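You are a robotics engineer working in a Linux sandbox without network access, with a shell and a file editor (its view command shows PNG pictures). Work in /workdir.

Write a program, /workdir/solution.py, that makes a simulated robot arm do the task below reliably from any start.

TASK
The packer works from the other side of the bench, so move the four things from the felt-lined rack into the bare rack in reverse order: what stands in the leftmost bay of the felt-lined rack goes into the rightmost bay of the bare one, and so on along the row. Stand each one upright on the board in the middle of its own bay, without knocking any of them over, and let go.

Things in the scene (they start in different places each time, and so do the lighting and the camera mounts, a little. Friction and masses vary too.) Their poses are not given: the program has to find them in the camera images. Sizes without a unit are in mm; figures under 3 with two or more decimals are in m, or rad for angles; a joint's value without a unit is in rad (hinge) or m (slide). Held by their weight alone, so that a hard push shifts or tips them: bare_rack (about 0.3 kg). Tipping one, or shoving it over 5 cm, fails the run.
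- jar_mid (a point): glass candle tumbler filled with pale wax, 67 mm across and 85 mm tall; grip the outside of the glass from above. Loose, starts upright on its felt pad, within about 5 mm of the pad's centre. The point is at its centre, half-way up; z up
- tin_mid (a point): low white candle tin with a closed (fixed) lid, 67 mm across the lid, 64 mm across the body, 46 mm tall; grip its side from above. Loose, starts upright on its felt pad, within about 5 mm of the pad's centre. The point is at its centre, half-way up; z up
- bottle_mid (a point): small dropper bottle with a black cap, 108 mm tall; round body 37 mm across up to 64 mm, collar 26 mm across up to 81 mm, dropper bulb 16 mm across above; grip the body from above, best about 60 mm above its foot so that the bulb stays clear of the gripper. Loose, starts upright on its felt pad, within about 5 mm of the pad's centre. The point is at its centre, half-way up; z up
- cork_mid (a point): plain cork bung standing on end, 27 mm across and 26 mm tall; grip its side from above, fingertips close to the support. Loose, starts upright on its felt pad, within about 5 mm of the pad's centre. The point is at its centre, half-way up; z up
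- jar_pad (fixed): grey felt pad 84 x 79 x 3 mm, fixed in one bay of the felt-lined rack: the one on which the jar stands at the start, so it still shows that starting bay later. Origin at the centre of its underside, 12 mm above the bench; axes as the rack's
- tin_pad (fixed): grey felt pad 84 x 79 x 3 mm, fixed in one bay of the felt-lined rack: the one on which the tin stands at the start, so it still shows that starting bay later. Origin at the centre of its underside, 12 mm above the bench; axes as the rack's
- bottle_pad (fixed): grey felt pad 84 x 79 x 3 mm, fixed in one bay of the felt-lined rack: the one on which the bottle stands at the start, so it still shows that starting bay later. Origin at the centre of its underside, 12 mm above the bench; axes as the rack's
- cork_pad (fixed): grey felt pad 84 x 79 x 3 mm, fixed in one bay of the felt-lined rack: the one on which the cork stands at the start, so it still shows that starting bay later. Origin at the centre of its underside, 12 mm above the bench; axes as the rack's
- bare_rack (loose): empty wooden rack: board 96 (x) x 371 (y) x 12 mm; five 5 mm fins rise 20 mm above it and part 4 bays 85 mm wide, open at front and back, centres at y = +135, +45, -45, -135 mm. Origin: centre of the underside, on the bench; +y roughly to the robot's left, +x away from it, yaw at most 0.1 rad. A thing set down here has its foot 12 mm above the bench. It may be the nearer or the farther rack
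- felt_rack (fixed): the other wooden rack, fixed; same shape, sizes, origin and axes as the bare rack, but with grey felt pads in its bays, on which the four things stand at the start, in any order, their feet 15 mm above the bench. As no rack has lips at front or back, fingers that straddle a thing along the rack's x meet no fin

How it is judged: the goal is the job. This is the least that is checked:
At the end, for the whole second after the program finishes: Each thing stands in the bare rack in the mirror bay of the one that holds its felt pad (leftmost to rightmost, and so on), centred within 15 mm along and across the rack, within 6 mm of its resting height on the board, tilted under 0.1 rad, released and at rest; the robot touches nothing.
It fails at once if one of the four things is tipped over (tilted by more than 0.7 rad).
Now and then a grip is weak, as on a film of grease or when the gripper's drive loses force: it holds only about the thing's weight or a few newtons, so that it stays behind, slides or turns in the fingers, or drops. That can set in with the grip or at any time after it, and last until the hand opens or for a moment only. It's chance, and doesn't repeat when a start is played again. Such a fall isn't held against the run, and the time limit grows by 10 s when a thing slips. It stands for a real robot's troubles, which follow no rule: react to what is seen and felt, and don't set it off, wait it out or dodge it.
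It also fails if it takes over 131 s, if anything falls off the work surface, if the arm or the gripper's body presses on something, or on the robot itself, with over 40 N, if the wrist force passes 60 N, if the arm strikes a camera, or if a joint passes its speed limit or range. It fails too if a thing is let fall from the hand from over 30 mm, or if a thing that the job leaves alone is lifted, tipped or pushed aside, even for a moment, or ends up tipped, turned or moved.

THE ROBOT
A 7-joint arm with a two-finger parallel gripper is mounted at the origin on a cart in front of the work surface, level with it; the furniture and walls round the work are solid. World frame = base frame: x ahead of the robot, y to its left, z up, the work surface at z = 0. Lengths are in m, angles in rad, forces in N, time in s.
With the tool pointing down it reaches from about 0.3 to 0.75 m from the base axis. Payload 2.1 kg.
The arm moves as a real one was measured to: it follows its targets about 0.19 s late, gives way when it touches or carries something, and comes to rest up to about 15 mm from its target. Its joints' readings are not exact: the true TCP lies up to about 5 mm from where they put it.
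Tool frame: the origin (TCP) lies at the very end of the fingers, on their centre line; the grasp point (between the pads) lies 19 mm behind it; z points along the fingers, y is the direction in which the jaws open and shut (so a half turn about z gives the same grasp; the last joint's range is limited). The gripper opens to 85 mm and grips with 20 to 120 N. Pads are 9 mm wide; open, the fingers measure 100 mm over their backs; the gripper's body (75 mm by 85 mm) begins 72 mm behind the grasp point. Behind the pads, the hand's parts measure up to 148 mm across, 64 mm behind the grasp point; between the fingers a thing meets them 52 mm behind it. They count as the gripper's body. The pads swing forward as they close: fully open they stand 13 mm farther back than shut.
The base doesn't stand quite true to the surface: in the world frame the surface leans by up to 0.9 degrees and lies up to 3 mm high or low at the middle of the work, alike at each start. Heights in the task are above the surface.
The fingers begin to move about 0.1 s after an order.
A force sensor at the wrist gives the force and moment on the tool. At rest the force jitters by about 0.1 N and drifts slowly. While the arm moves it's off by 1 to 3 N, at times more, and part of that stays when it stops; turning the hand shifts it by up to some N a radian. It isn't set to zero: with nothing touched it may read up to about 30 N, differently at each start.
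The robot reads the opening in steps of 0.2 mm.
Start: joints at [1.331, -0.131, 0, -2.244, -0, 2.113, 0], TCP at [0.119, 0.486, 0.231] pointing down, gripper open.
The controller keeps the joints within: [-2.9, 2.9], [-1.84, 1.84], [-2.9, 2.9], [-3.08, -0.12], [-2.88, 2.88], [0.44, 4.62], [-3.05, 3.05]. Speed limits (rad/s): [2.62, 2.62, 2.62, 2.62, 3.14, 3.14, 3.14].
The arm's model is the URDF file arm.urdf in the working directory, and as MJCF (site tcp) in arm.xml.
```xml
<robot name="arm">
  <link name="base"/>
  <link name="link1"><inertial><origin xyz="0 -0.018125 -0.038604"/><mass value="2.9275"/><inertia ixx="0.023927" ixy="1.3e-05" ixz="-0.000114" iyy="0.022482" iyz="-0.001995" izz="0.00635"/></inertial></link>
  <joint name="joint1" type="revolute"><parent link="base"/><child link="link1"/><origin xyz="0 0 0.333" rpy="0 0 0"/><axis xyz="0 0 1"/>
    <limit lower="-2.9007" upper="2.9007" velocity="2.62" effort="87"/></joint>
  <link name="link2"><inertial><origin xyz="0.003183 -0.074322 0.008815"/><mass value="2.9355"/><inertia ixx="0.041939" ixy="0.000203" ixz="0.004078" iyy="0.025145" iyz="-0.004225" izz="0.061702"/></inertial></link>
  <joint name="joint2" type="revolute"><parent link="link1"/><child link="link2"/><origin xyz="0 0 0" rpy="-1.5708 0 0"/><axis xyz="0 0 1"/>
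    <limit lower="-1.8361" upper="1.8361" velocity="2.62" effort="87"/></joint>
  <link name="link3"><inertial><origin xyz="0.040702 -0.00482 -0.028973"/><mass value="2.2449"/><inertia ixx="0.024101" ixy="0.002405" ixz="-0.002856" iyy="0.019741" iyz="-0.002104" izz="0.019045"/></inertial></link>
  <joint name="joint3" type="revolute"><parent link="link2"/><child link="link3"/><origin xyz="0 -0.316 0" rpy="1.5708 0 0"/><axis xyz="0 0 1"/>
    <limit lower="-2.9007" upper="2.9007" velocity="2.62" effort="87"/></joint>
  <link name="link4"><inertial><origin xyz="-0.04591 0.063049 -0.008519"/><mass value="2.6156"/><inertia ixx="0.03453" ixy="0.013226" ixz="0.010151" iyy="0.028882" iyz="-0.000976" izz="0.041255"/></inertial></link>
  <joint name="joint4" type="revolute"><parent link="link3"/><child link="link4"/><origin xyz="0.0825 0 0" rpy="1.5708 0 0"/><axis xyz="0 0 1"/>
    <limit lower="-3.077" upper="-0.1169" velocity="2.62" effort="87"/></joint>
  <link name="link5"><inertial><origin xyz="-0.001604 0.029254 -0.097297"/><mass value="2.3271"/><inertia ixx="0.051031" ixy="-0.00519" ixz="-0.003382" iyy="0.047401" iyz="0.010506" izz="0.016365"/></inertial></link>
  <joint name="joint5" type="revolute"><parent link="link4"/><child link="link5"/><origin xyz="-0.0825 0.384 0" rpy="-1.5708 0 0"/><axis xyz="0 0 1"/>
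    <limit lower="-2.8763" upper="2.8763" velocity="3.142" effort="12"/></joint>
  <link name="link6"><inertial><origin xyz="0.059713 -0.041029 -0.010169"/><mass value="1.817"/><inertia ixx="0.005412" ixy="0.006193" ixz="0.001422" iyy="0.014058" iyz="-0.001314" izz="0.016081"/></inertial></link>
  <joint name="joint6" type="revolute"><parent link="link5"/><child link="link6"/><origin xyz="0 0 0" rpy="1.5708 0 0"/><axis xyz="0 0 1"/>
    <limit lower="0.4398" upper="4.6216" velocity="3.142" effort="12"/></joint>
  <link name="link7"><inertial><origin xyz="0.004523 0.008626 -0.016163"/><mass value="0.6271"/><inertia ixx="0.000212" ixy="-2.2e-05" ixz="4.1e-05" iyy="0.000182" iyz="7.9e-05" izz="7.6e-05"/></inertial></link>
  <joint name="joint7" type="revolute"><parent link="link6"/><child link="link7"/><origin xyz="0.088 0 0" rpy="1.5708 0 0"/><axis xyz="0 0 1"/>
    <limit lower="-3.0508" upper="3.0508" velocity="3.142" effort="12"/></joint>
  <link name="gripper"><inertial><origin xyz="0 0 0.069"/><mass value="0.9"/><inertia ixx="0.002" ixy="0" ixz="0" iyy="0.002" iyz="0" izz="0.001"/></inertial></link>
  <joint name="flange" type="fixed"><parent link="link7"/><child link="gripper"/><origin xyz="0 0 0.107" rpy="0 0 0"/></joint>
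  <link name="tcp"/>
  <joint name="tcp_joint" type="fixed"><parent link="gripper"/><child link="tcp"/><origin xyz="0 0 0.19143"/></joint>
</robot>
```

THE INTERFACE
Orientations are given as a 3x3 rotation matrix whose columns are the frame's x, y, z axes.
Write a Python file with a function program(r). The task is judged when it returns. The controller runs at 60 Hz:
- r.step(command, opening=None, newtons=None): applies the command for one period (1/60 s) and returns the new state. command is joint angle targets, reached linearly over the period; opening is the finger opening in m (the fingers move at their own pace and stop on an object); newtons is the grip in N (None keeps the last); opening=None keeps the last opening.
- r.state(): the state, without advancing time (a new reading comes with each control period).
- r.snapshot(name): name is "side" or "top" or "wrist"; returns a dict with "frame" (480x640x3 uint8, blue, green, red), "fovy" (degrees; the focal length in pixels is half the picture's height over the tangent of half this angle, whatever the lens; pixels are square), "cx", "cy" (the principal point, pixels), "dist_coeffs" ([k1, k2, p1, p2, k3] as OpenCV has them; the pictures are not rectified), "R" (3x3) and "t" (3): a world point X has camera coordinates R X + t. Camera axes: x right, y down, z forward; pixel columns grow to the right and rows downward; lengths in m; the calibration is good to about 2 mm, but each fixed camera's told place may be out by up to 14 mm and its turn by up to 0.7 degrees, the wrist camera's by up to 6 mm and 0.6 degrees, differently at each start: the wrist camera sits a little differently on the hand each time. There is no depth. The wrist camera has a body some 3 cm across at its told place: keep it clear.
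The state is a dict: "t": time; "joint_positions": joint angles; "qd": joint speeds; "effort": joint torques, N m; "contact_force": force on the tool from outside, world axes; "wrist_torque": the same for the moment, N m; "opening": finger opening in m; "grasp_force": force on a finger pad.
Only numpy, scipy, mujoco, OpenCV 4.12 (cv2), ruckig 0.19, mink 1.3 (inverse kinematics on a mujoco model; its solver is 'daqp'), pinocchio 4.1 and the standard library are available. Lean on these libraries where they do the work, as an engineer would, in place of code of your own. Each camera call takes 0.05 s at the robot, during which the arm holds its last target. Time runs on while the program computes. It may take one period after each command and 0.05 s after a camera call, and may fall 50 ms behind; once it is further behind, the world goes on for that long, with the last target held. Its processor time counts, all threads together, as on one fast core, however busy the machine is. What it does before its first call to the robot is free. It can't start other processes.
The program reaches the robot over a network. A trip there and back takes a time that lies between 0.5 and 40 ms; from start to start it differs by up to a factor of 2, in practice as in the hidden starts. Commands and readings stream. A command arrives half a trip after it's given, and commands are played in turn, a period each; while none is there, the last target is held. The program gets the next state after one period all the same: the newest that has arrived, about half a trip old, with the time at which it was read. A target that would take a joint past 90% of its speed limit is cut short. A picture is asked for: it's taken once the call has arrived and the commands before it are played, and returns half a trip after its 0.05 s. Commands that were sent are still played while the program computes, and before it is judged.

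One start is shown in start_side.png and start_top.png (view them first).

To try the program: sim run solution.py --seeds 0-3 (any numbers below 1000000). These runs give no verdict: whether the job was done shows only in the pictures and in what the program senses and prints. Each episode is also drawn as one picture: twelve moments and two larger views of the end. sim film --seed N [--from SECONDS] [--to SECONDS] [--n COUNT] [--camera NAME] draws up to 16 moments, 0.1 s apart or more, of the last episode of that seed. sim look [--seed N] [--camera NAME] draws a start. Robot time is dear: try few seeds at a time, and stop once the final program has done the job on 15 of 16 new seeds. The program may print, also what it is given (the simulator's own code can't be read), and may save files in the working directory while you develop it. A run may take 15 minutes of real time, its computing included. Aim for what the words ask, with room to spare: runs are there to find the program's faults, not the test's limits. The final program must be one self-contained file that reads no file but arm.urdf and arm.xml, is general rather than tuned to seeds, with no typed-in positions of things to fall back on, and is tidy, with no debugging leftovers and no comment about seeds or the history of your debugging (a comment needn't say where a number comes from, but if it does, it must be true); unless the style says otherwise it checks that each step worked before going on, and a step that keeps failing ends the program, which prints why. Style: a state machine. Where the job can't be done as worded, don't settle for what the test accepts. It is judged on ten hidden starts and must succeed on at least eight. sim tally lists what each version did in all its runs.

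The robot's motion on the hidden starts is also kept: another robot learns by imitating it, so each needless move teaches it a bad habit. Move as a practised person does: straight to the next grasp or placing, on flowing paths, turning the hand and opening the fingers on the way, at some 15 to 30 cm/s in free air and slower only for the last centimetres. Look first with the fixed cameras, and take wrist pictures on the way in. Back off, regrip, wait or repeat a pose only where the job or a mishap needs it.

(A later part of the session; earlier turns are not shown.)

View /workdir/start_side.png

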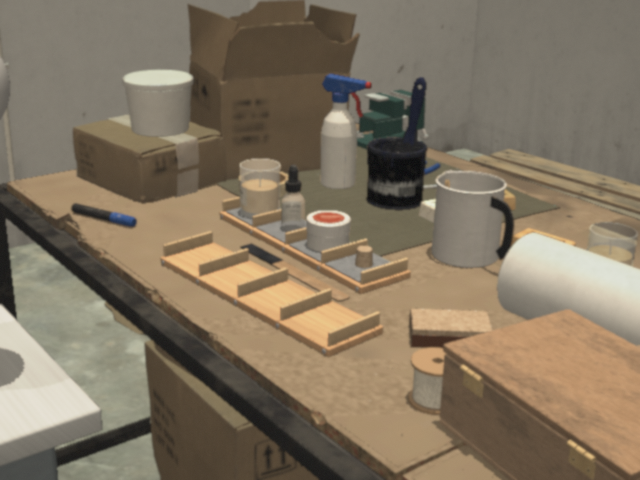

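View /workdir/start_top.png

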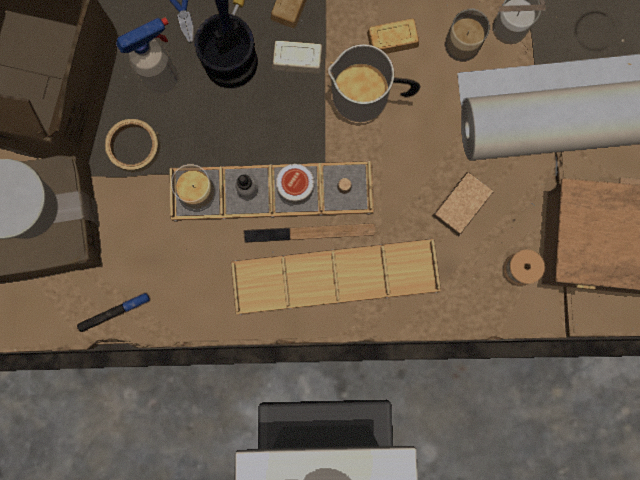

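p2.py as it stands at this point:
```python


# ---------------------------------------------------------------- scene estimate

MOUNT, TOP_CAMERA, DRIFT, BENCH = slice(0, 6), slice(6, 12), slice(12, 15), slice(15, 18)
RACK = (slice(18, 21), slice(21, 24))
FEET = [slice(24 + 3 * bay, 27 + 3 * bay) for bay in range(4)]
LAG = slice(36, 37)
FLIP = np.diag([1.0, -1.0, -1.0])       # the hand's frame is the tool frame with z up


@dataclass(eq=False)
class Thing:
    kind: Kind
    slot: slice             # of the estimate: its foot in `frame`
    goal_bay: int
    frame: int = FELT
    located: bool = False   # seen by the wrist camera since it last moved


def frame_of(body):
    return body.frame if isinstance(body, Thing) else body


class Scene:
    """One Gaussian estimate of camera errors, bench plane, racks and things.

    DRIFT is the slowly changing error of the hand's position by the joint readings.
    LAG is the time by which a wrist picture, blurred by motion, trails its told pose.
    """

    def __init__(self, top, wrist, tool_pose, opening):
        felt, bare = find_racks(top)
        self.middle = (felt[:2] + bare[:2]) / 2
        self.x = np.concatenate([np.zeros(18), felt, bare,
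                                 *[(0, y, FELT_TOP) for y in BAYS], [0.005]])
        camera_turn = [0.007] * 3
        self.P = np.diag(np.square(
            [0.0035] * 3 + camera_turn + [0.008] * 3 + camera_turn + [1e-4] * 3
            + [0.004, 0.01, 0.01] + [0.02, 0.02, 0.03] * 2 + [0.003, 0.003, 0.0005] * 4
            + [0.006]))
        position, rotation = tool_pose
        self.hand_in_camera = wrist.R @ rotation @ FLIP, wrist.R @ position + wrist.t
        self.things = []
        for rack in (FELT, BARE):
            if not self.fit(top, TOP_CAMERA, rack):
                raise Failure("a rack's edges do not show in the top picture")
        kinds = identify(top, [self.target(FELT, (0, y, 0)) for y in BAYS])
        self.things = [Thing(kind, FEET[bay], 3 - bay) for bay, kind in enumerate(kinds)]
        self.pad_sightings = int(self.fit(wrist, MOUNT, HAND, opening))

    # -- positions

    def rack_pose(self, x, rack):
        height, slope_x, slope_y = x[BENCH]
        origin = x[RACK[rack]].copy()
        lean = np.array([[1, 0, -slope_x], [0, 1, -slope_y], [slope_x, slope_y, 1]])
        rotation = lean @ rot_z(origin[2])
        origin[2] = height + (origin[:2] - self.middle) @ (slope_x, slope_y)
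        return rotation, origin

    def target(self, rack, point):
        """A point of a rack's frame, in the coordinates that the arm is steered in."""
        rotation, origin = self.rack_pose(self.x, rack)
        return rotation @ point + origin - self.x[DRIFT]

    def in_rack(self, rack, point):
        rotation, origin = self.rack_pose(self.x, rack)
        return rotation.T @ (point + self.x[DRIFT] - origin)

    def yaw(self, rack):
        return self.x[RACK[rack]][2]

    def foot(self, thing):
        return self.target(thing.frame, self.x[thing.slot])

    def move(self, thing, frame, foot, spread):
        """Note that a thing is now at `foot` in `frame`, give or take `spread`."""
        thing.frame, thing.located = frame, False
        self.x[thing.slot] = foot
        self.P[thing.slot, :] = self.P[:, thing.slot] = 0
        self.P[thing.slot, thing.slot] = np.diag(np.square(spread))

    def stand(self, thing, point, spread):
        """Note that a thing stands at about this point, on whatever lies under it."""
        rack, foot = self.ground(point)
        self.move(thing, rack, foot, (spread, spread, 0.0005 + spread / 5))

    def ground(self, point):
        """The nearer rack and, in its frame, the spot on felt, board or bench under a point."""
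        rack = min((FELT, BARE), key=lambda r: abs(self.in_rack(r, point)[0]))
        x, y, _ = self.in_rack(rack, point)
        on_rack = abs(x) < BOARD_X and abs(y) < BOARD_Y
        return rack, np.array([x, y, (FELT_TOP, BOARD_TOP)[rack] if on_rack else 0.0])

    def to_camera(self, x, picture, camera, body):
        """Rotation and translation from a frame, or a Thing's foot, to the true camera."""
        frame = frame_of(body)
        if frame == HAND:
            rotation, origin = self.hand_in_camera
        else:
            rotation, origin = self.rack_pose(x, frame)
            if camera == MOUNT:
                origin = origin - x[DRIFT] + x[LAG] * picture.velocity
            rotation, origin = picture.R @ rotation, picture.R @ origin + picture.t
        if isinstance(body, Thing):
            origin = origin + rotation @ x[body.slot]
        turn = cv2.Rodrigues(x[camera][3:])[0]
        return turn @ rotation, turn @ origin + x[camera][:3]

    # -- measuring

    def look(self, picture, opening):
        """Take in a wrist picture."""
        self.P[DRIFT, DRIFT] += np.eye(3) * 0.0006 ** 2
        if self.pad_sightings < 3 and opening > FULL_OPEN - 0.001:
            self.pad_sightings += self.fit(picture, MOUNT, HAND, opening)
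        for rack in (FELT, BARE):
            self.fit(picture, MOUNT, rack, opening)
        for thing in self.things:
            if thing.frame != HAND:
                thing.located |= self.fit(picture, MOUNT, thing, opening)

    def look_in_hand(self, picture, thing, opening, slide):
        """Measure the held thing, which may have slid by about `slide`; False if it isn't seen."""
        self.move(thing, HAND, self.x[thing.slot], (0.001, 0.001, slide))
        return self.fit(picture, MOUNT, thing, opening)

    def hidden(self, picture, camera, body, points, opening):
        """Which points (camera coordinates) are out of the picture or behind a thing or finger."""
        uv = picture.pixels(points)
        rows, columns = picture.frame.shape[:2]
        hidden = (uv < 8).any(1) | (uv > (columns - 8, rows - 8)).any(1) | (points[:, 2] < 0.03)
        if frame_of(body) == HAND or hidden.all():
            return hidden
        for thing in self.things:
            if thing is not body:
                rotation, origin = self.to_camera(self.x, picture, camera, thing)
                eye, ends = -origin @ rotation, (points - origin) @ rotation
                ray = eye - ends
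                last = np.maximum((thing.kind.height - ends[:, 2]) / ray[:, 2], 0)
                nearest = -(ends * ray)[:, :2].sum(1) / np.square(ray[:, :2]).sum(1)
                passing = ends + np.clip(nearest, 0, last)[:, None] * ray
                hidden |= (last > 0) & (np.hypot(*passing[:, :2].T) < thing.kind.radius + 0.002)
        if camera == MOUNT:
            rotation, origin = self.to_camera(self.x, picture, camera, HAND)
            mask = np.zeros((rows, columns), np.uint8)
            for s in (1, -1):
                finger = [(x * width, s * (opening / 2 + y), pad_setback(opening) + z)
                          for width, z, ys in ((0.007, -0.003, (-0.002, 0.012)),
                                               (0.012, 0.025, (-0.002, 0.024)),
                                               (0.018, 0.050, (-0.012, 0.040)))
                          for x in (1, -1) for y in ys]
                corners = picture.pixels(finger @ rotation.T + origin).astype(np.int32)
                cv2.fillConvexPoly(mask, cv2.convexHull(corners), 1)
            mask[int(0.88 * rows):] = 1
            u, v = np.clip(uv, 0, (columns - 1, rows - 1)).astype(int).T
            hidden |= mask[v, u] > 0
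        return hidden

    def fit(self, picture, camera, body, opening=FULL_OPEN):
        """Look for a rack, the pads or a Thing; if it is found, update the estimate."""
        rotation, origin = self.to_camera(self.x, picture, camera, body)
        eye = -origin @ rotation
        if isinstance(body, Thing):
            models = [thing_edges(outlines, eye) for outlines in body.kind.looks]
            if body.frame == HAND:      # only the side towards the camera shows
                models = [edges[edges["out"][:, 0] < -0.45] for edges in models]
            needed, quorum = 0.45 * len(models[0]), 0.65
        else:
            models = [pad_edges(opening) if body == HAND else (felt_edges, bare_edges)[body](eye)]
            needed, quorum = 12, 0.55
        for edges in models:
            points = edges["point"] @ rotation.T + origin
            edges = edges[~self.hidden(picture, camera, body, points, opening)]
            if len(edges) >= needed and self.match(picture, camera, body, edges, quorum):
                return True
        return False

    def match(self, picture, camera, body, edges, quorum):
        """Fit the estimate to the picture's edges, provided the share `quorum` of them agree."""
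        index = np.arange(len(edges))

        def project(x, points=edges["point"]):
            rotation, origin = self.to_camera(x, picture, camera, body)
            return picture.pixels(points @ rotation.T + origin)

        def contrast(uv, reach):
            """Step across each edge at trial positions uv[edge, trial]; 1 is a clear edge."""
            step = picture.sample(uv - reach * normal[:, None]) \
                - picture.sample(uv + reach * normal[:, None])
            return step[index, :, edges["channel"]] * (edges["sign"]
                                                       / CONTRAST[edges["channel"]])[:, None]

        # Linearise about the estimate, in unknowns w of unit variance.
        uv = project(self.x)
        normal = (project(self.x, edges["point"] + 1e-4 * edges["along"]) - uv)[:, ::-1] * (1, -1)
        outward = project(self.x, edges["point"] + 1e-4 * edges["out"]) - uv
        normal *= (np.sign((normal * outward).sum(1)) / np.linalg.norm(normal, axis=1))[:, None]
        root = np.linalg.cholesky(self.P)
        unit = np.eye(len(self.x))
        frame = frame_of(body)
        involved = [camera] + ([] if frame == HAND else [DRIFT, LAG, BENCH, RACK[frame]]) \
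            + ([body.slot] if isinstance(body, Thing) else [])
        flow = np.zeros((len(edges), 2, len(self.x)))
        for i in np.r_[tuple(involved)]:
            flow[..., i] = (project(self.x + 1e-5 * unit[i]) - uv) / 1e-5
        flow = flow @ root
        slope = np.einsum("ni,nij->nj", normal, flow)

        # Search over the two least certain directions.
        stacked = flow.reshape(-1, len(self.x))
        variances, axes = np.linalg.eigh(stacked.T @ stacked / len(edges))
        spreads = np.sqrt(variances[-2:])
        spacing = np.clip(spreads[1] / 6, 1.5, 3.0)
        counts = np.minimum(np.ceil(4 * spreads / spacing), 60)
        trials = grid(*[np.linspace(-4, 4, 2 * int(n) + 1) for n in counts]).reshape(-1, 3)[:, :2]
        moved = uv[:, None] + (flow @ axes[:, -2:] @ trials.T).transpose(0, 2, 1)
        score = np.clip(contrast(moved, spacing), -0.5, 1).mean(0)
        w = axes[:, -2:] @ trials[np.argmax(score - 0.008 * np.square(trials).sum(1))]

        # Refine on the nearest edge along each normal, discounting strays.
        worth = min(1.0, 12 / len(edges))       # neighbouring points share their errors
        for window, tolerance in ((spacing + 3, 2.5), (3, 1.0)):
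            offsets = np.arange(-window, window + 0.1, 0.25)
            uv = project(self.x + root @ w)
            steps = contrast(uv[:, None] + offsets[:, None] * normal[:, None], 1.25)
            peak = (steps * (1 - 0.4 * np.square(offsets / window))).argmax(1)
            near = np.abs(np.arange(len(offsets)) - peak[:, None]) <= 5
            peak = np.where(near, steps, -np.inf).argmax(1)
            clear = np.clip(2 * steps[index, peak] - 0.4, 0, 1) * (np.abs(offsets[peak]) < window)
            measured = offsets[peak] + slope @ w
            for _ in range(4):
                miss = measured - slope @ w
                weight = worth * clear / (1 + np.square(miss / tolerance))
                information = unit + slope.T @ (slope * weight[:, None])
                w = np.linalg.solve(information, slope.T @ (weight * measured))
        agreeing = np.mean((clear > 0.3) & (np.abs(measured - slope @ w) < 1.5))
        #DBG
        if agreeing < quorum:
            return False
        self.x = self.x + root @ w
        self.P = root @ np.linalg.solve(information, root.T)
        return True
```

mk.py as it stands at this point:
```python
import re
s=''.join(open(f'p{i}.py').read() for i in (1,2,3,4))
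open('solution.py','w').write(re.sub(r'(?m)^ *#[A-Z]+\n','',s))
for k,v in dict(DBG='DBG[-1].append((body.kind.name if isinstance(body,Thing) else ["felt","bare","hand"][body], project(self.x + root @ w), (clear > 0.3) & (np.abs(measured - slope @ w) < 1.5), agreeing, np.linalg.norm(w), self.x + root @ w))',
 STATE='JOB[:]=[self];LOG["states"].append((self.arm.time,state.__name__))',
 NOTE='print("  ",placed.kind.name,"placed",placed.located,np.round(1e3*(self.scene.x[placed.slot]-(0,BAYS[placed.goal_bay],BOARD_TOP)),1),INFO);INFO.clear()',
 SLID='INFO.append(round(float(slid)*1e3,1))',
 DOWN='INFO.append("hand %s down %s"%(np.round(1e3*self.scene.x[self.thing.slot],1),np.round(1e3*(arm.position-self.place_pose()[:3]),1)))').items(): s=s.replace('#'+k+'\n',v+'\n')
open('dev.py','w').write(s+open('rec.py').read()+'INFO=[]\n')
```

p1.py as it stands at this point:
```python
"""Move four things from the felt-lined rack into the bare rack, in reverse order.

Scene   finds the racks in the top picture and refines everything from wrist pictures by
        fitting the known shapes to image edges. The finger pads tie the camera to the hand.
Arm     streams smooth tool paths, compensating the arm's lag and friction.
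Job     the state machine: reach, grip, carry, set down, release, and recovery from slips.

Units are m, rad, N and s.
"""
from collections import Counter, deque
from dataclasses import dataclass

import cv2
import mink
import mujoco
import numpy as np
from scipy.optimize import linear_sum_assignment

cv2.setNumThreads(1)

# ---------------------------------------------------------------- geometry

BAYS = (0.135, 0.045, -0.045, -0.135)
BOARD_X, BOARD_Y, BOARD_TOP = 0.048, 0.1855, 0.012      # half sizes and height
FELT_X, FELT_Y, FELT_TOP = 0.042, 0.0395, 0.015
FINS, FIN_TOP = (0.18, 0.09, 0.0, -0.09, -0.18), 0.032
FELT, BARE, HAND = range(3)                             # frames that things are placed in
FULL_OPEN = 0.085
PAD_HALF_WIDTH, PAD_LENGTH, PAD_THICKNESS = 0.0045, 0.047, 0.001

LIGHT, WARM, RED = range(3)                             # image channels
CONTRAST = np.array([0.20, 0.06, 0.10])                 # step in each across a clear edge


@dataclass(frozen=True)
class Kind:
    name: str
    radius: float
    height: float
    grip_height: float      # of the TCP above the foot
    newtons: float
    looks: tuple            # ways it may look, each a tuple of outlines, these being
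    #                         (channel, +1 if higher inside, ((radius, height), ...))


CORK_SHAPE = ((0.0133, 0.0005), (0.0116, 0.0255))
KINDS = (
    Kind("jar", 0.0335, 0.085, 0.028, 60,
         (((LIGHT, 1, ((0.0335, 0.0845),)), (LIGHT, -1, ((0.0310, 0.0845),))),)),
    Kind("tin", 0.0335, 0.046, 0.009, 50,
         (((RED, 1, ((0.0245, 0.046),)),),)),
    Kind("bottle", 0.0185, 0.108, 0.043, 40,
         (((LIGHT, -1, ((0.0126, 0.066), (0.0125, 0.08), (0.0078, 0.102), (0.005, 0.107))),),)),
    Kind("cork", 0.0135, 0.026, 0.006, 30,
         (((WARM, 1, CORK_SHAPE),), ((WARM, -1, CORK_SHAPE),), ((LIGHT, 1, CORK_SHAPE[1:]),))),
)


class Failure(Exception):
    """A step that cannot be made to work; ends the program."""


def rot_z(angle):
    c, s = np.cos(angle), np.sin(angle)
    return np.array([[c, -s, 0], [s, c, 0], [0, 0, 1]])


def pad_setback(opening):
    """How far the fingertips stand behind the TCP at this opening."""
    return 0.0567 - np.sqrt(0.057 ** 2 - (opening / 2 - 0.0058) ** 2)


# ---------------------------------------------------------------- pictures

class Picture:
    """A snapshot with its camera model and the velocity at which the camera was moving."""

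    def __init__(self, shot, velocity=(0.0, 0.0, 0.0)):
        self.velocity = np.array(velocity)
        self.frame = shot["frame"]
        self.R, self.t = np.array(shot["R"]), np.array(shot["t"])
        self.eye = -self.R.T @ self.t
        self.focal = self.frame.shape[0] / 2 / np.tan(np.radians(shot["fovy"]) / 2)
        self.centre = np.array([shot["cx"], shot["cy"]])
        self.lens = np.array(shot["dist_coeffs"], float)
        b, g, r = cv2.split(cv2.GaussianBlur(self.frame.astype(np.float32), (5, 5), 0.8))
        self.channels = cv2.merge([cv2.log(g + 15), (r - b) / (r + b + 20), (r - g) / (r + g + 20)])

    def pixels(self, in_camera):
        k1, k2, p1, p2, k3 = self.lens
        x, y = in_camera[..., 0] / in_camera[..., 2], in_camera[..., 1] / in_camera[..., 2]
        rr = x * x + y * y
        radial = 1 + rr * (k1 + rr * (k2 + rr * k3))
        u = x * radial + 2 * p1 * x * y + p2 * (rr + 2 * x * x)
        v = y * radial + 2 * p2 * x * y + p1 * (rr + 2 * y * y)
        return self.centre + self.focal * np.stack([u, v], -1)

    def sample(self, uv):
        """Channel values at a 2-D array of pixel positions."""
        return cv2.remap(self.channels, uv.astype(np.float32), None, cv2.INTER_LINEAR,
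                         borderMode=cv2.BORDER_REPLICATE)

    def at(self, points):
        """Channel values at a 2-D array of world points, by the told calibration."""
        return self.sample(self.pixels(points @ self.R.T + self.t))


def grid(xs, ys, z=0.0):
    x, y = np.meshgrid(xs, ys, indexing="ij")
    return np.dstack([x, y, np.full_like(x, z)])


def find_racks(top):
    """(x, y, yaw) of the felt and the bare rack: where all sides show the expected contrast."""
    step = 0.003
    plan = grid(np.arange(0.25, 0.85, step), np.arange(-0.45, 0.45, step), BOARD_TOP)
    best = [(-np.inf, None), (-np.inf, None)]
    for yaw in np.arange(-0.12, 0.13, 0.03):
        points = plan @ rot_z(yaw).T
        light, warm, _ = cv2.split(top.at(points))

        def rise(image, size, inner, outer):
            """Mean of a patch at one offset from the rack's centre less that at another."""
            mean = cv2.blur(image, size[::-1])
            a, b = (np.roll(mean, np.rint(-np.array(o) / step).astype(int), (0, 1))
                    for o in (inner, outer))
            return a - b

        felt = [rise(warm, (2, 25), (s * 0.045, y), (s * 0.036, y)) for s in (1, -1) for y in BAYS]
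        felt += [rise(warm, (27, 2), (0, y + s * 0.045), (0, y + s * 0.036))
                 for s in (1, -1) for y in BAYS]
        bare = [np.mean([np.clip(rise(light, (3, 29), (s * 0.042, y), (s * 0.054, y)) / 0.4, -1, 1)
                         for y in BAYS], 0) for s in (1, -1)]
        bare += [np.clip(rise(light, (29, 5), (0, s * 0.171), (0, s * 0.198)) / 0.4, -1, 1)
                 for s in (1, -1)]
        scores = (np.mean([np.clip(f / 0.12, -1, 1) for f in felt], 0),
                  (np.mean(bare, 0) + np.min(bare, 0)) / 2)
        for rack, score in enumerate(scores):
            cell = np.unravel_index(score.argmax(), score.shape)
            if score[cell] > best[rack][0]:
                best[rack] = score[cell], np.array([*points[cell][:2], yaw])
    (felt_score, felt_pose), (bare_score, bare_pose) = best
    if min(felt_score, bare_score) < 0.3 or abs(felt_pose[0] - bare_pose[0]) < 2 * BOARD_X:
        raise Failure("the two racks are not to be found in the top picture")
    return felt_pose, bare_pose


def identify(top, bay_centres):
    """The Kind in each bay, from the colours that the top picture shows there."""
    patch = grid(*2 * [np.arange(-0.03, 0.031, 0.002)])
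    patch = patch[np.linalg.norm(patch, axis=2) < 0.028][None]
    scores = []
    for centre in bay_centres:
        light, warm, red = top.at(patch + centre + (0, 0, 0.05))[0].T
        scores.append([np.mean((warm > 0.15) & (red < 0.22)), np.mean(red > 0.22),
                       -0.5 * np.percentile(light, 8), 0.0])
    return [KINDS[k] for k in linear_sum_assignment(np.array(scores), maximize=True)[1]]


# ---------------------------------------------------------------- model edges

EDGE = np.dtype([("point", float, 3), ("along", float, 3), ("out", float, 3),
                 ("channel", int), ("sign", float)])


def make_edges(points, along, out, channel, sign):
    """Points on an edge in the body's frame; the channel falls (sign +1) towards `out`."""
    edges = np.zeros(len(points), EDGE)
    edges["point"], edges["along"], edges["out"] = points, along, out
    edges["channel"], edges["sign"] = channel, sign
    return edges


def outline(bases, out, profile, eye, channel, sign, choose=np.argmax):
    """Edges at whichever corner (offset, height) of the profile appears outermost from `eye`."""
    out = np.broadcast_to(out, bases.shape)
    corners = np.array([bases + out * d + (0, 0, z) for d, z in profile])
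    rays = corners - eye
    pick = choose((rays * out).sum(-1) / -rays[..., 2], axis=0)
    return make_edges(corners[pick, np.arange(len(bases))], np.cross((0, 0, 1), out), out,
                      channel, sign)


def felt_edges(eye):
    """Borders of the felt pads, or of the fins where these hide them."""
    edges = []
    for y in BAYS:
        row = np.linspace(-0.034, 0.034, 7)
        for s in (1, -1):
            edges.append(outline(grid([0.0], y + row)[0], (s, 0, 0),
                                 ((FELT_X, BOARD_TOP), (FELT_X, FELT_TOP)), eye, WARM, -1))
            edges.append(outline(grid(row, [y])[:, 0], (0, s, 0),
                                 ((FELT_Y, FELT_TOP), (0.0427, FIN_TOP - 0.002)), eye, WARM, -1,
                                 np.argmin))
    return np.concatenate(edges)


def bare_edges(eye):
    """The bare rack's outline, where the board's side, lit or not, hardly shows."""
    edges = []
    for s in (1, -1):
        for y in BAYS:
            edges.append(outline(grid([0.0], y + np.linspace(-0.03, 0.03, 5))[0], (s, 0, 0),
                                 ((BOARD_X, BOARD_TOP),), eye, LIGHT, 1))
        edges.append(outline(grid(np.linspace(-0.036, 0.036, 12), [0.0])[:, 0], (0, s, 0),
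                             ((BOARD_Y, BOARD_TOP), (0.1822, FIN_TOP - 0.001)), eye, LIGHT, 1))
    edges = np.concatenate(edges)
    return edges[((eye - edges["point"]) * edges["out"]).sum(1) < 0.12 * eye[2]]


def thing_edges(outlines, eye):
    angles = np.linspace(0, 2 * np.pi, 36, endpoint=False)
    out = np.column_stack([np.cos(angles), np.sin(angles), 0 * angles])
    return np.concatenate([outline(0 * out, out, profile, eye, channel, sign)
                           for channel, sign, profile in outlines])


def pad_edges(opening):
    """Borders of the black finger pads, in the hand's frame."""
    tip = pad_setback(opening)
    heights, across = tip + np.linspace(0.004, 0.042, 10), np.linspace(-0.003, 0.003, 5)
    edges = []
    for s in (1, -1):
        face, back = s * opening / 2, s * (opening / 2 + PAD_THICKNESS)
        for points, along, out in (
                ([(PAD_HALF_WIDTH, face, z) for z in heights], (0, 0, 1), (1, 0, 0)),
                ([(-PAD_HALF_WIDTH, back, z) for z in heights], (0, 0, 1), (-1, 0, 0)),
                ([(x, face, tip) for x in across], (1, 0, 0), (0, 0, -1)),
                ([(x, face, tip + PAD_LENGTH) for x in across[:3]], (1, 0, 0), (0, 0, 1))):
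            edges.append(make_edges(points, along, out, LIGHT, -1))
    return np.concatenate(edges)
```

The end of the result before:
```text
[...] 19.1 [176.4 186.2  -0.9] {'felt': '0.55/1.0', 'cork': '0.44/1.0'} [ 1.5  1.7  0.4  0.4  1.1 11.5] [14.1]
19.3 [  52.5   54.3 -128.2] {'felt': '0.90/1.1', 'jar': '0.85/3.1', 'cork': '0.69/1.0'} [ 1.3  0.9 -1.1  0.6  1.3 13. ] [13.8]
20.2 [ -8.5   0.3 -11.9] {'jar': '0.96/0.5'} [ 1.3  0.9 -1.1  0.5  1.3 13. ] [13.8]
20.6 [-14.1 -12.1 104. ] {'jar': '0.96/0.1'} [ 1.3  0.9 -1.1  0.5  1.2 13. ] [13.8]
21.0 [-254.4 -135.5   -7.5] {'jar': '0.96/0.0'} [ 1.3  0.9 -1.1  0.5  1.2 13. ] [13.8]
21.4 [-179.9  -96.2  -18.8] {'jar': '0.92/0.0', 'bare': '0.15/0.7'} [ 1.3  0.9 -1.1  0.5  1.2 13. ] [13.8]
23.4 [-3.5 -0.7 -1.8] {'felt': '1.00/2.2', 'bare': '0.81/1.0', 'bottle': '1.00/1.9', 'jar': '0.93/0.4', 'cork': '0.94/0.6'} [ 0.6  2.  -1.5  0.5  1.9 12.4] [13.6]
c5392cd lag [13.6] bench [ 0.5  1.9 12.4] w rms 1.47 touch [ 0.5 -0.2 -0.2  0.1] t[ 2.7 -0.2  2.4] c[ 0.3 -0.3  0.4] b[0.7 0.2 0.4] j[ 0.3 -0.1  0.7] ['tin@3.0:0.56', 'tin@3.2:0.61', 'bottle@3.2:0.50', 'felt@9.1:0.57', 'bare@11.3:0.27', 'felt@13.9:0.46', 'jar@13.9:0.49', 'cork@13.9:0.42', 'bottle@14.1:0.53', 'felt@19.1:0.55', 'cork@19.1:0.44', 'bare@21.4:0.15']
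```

```bash
cd /workdir; python - <<'E'
s=open('p2.py').read()
a=s.index("        index = np.arange(len(edges))")
s=s[:a]+'''        index = np.arange(len(edges))

        def project(x, points=edges["point"]):
            rotation, origin = self.to_camera(x, picture, camera, body)
            return picture.pixels(points @ rotation.T + origin)

        def contrast(uv, reach):
            """Step across each edge at trial positions uv[edge, trial]; 1 is a clear edge."""
            across = (np.hypot(reach, blur)[:, None] * normal)[:, None]
            step = picture.sample(uv - across) - picture.sample(uv + across)
            scale = edges["sign"] / CONTRAST[edges["channel"]]
            return step[index, :, edges["channel"]] * scale[:, None]

        # Linearise about the estimate, in unknowns w of unit variance. The last of them is
        # an offset common to all these edges, as glare and rounded corners cause.
        uv = project(self.x)
        normal = (project(self.x, edges["point"] + 1e-4 * edges["along"]) - uv)[:, ::-1] * (1, -1)
        outward = project(self.x, edges["point"] + 1e-4 * edges["out"]) - uv
        normal *= (np.sign((normal * outward).sum(1)) / np.linalg.norm(normal, axis=1))[:, None]
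        frame, size = frame_of(body), len(self.x)
        involved = [camera] + ([] if frame == HAND else [DRIFT, LAG, BENCH, RACK[frame]]) \\
            + ([body.slot] if isinstance(body, Thing) else [])
        flow = np.zeros((len(edges), 2, size))
        for i in np.r_[tuple(involved)]:
            flow[..., i] = (project(self.x + 1e-5 * np.eye(1, size, i)[0]) - uv) / 1e-5
        blur = np.abs((normal * (flow[..., LAG] @ self.x[LAG])).sum(1))
        root = np.column_stack([np.linalg.cholesky(self.P), np.zeros(size)])
        flow = flow @ root
        slope = np.einsum("ni,nij->nj", normal, flow)
        slope[:, -1] = 0.7

        # Search over the two least certain directions.
        stacked = flow.reshape(-1, size + 1)
        variances, axes = np.linalg.eigh(stacked.T @ stacked / len(edges))
        spreads = np.sqrt(variances[-2:])
        spacing = np.clip(spreads[1] / 6, 1.5, 3.0)
        counts = np.minimum(np.ceil(4 * spreads / spacing), 60)
        trials = grid(*[np.linspace(-4, 4, 2 * int(n) + 1) for n in counts]).reshape(-1, 3)[:, :2]
        moved = uv[:, None] + (flow @ axes[:, -2:] @ trials.T).transpose(0, 2, 1)
        score = np.clip(contrast(moved, spacing), -0.5, 2).mean(0)
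        w = axes[:, -2:] @ trials[np.argmax(score - 0.008 * np.square(trials).sum(1))]

        # Refine on the nearest edge along each normal, discounting strays.
        noise = np.hypot(1.0, 0.3 * blur)
        worth = min(1.0, 12 / len(edges)) / noise ** 2      # neighbours share their errors
        for window, tolerance in ((spacing + 3, 2.5), (4, 1.0)):
            offsets = np.arange(-window, window + 0.1, 0.25)
            uv = project(self.x + root @ w)
            steps = contrast(uv[:, None] + offsets[:, None] * normal[:, None], 1.25)
            peak = (steps * (1 - 0.5 * np.square(offsets / window))).argmax(1)
            near = np.abs(np.arange(len(offsets)) - peak[:, None]) <= 5
            peak = np.where(near, steps, -np.inf).argmax(1)
            clear = np.clip(2 * steps[index, peak] - 0.4, 0, 1) * (np.abs(offsets[peak]) < window)
            measured = offsets[peak] + slope[:, :-1] @ w[:-1]
            for _ in range(4):
                miss = (measured - slope @ w) / noise
                weight = worth * clear / (1 + np.square(miss / tolerance))
                information = np.eye(size + 1) + slope.T @ (slope * weight[:, None])
                w = np.linalg.solve(information, slope.T @ (weight * measured))
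        agree = (clear > 0.3) & (np.abs(measured - slope @ w) < 1.5 * noise)
        #DBG
        if agree.mean() < quorum:
            return False
        self.x = self.x + root @ w
        self.P = root @ np.linalg.solve(information, root.T)
        return True
'''
open('p2.py','w').write(s)
s=open('mk.py').read().replace("(clear > 0.3) & (np.abs(measured - slope @ w) < 1.5), agreeing","agree, agree.mean()");open('mk.py','w').write(s)
s=open('p1.py').read().replace("((BOARD_X, BOARD_TOP),), eye","((BOARD_X - 0.0005, BOARD_TOP),), eye");open('p1.py','w').write(s)
E
python mk.py; export OPENBLAS_NUM_THREADS=1; python rp.py o1.txt o2.txt
```

```text
bf546bb lag [1.2] bench [ 1.4 14.6  9.1] w rms 1.04 touch [ 0.1 -8.7  0.5  0.3] t[1.  0.  0.8] b[0. 0. 0.] j[ 0.  -0.1  0.4] c[ 0.3 -0.1  0.2] ['bottle@11.8:0.23', 'bottle@14.0:0.22']
9d3849d lag [3.7] bench [ 0.8 16.   3.4] w rms 1.15 touch [ 0.6 -0.1 -1.6  1.1] c[ 1.4 -0.1  1.2] j[ 0.5 -0.   0.4] t[0.8 1.3 0.5] b[0.6 0.1 0.5] []
9319008 lag [-0.2] bench [ 1.  11.2  5.8] w rms 1.12 touch [ 0.6 -0.7  0.7 -0. ] j[1.1 0.  0. ] b[1.  0.  0.6] c[0.7 0.  0.5] t[0.8 0.1 0.8] []
9507c22 lag [0.5] bench [ 1.4 14.6  5.1] w rms 1.03 touch [-0.6  1.8  0.4  1.3] j[0.4 0.5 1. ] b[0.5 0.2 0.3] t[0.7 0.1 0.7] c[ 0.4 -0.1  0.3] ['jar@3.1:0.57', 'bare@3.5:0.33', 'bare@6.3:0.43', 'bare@7.6:0.48', 'bare@8.4:0.20']
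ea3ffa1 lag [0.2] bench [ 1.  15.7  5. ] w rms 1.12 touch [-0.1  0.   1.2 -0.1] b[0.7 0.3 0.5] j[ 0.8 -0.1  0.9] c[ 0.4 -0.   0.2] t[1.  0.3 0.3] []
7b3ae4 lag [0.5] bench [ 1.1 16.5  3.6] w rms 1.16 touch [ 1.7  2.4 -0.5  1.1] c[ 1.2 -0.1  0.9] t[1.6 1.  1.1] j[0.9 0.2 0.9] b[1.  0.5 0.7] ['bare@6.0:0.45', 'bare@7.2:0.33', 'bare@7.9:0.32']
bf8f7f lag [0.7] bench [-0.1 14.2  8.9] w rms 1.33 touch [ 1.  -0.5  0.9  0.1] t[ 1.2 -0.   1.3] b[0.2 0.3 0.2] c[ 0.1 -0.2  0.1] j[-0.2  0.   0.6] ['felt@8.2:0.60', 'felt@8.4:0.64']
2ecd529 lag [2.5] bench [ 0.2  6.8 10.2] w rms 1.40 touch [ 0.5 -2.5  0.  -1.1] c[ 1.2 -0.1  0.9] b[0.2 0.1 0.3] j[-0.2  0.3  0.4] t[0.2 0.3 0.1] ['cork@9.1:0.47', 'bare@13.8:0.35']
c3d1961 lag [0.5] bench [ 1.1 13.7  5.8] w rms 1.03 touch [0.1 1.3 0.5 0.9] t[ 0.5 -0.2  1.2] j[ 0.1 -0.2  1.1] b[0.7 0.4 0.4] b[-0.2  0.4 -0.3] c[ 0.6 -0.1  0.4] []
c5392cd lag [10.8] bench [1.1 7.2 5.8] w rms 1.06 touch [-0.6 -0.9 -1.  -0.8] t[ 1.7 -0.2  1.8] c[ 0.5 -0.1  0.5] b[0.6 0.3 0.3] j[ 0.3 -0.1  0.5] ['jar@13.9:0.62']
afcaf24 lag [1.9] bench [ 3.  20.7  8.3] w rms 0.97 touch [ 2.5  3.6  2.  -0. ] j[ 0.5 -0.   1.3] c[ 0.4 -0.2  0.4] t[0.8 0.3 0.8] b[0.3 0.4 0.1] ['H-cork-2']
c2b3c09 lag [1.7] bench [ 2.  15.7  5.2] w rms 1.34 touch [ 0.3  0.6  3.2 -0.2] j[ 1.3 -0.1  1.1] c[0.6 0.1 0.4] c[ 0.2 -0.1  0.2] t[0.9 0.3 0.7] b[0.7 0.5 0.3] ['bare@2.3:0.65', 'felt@7.8:0.50', 'felt@8.0:0.52', 'H-cork-0', 'cork@11.5:0.38', 'H-cork-0', 'cork@11.8:0.46', 'felt@18.5:0.60']
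```

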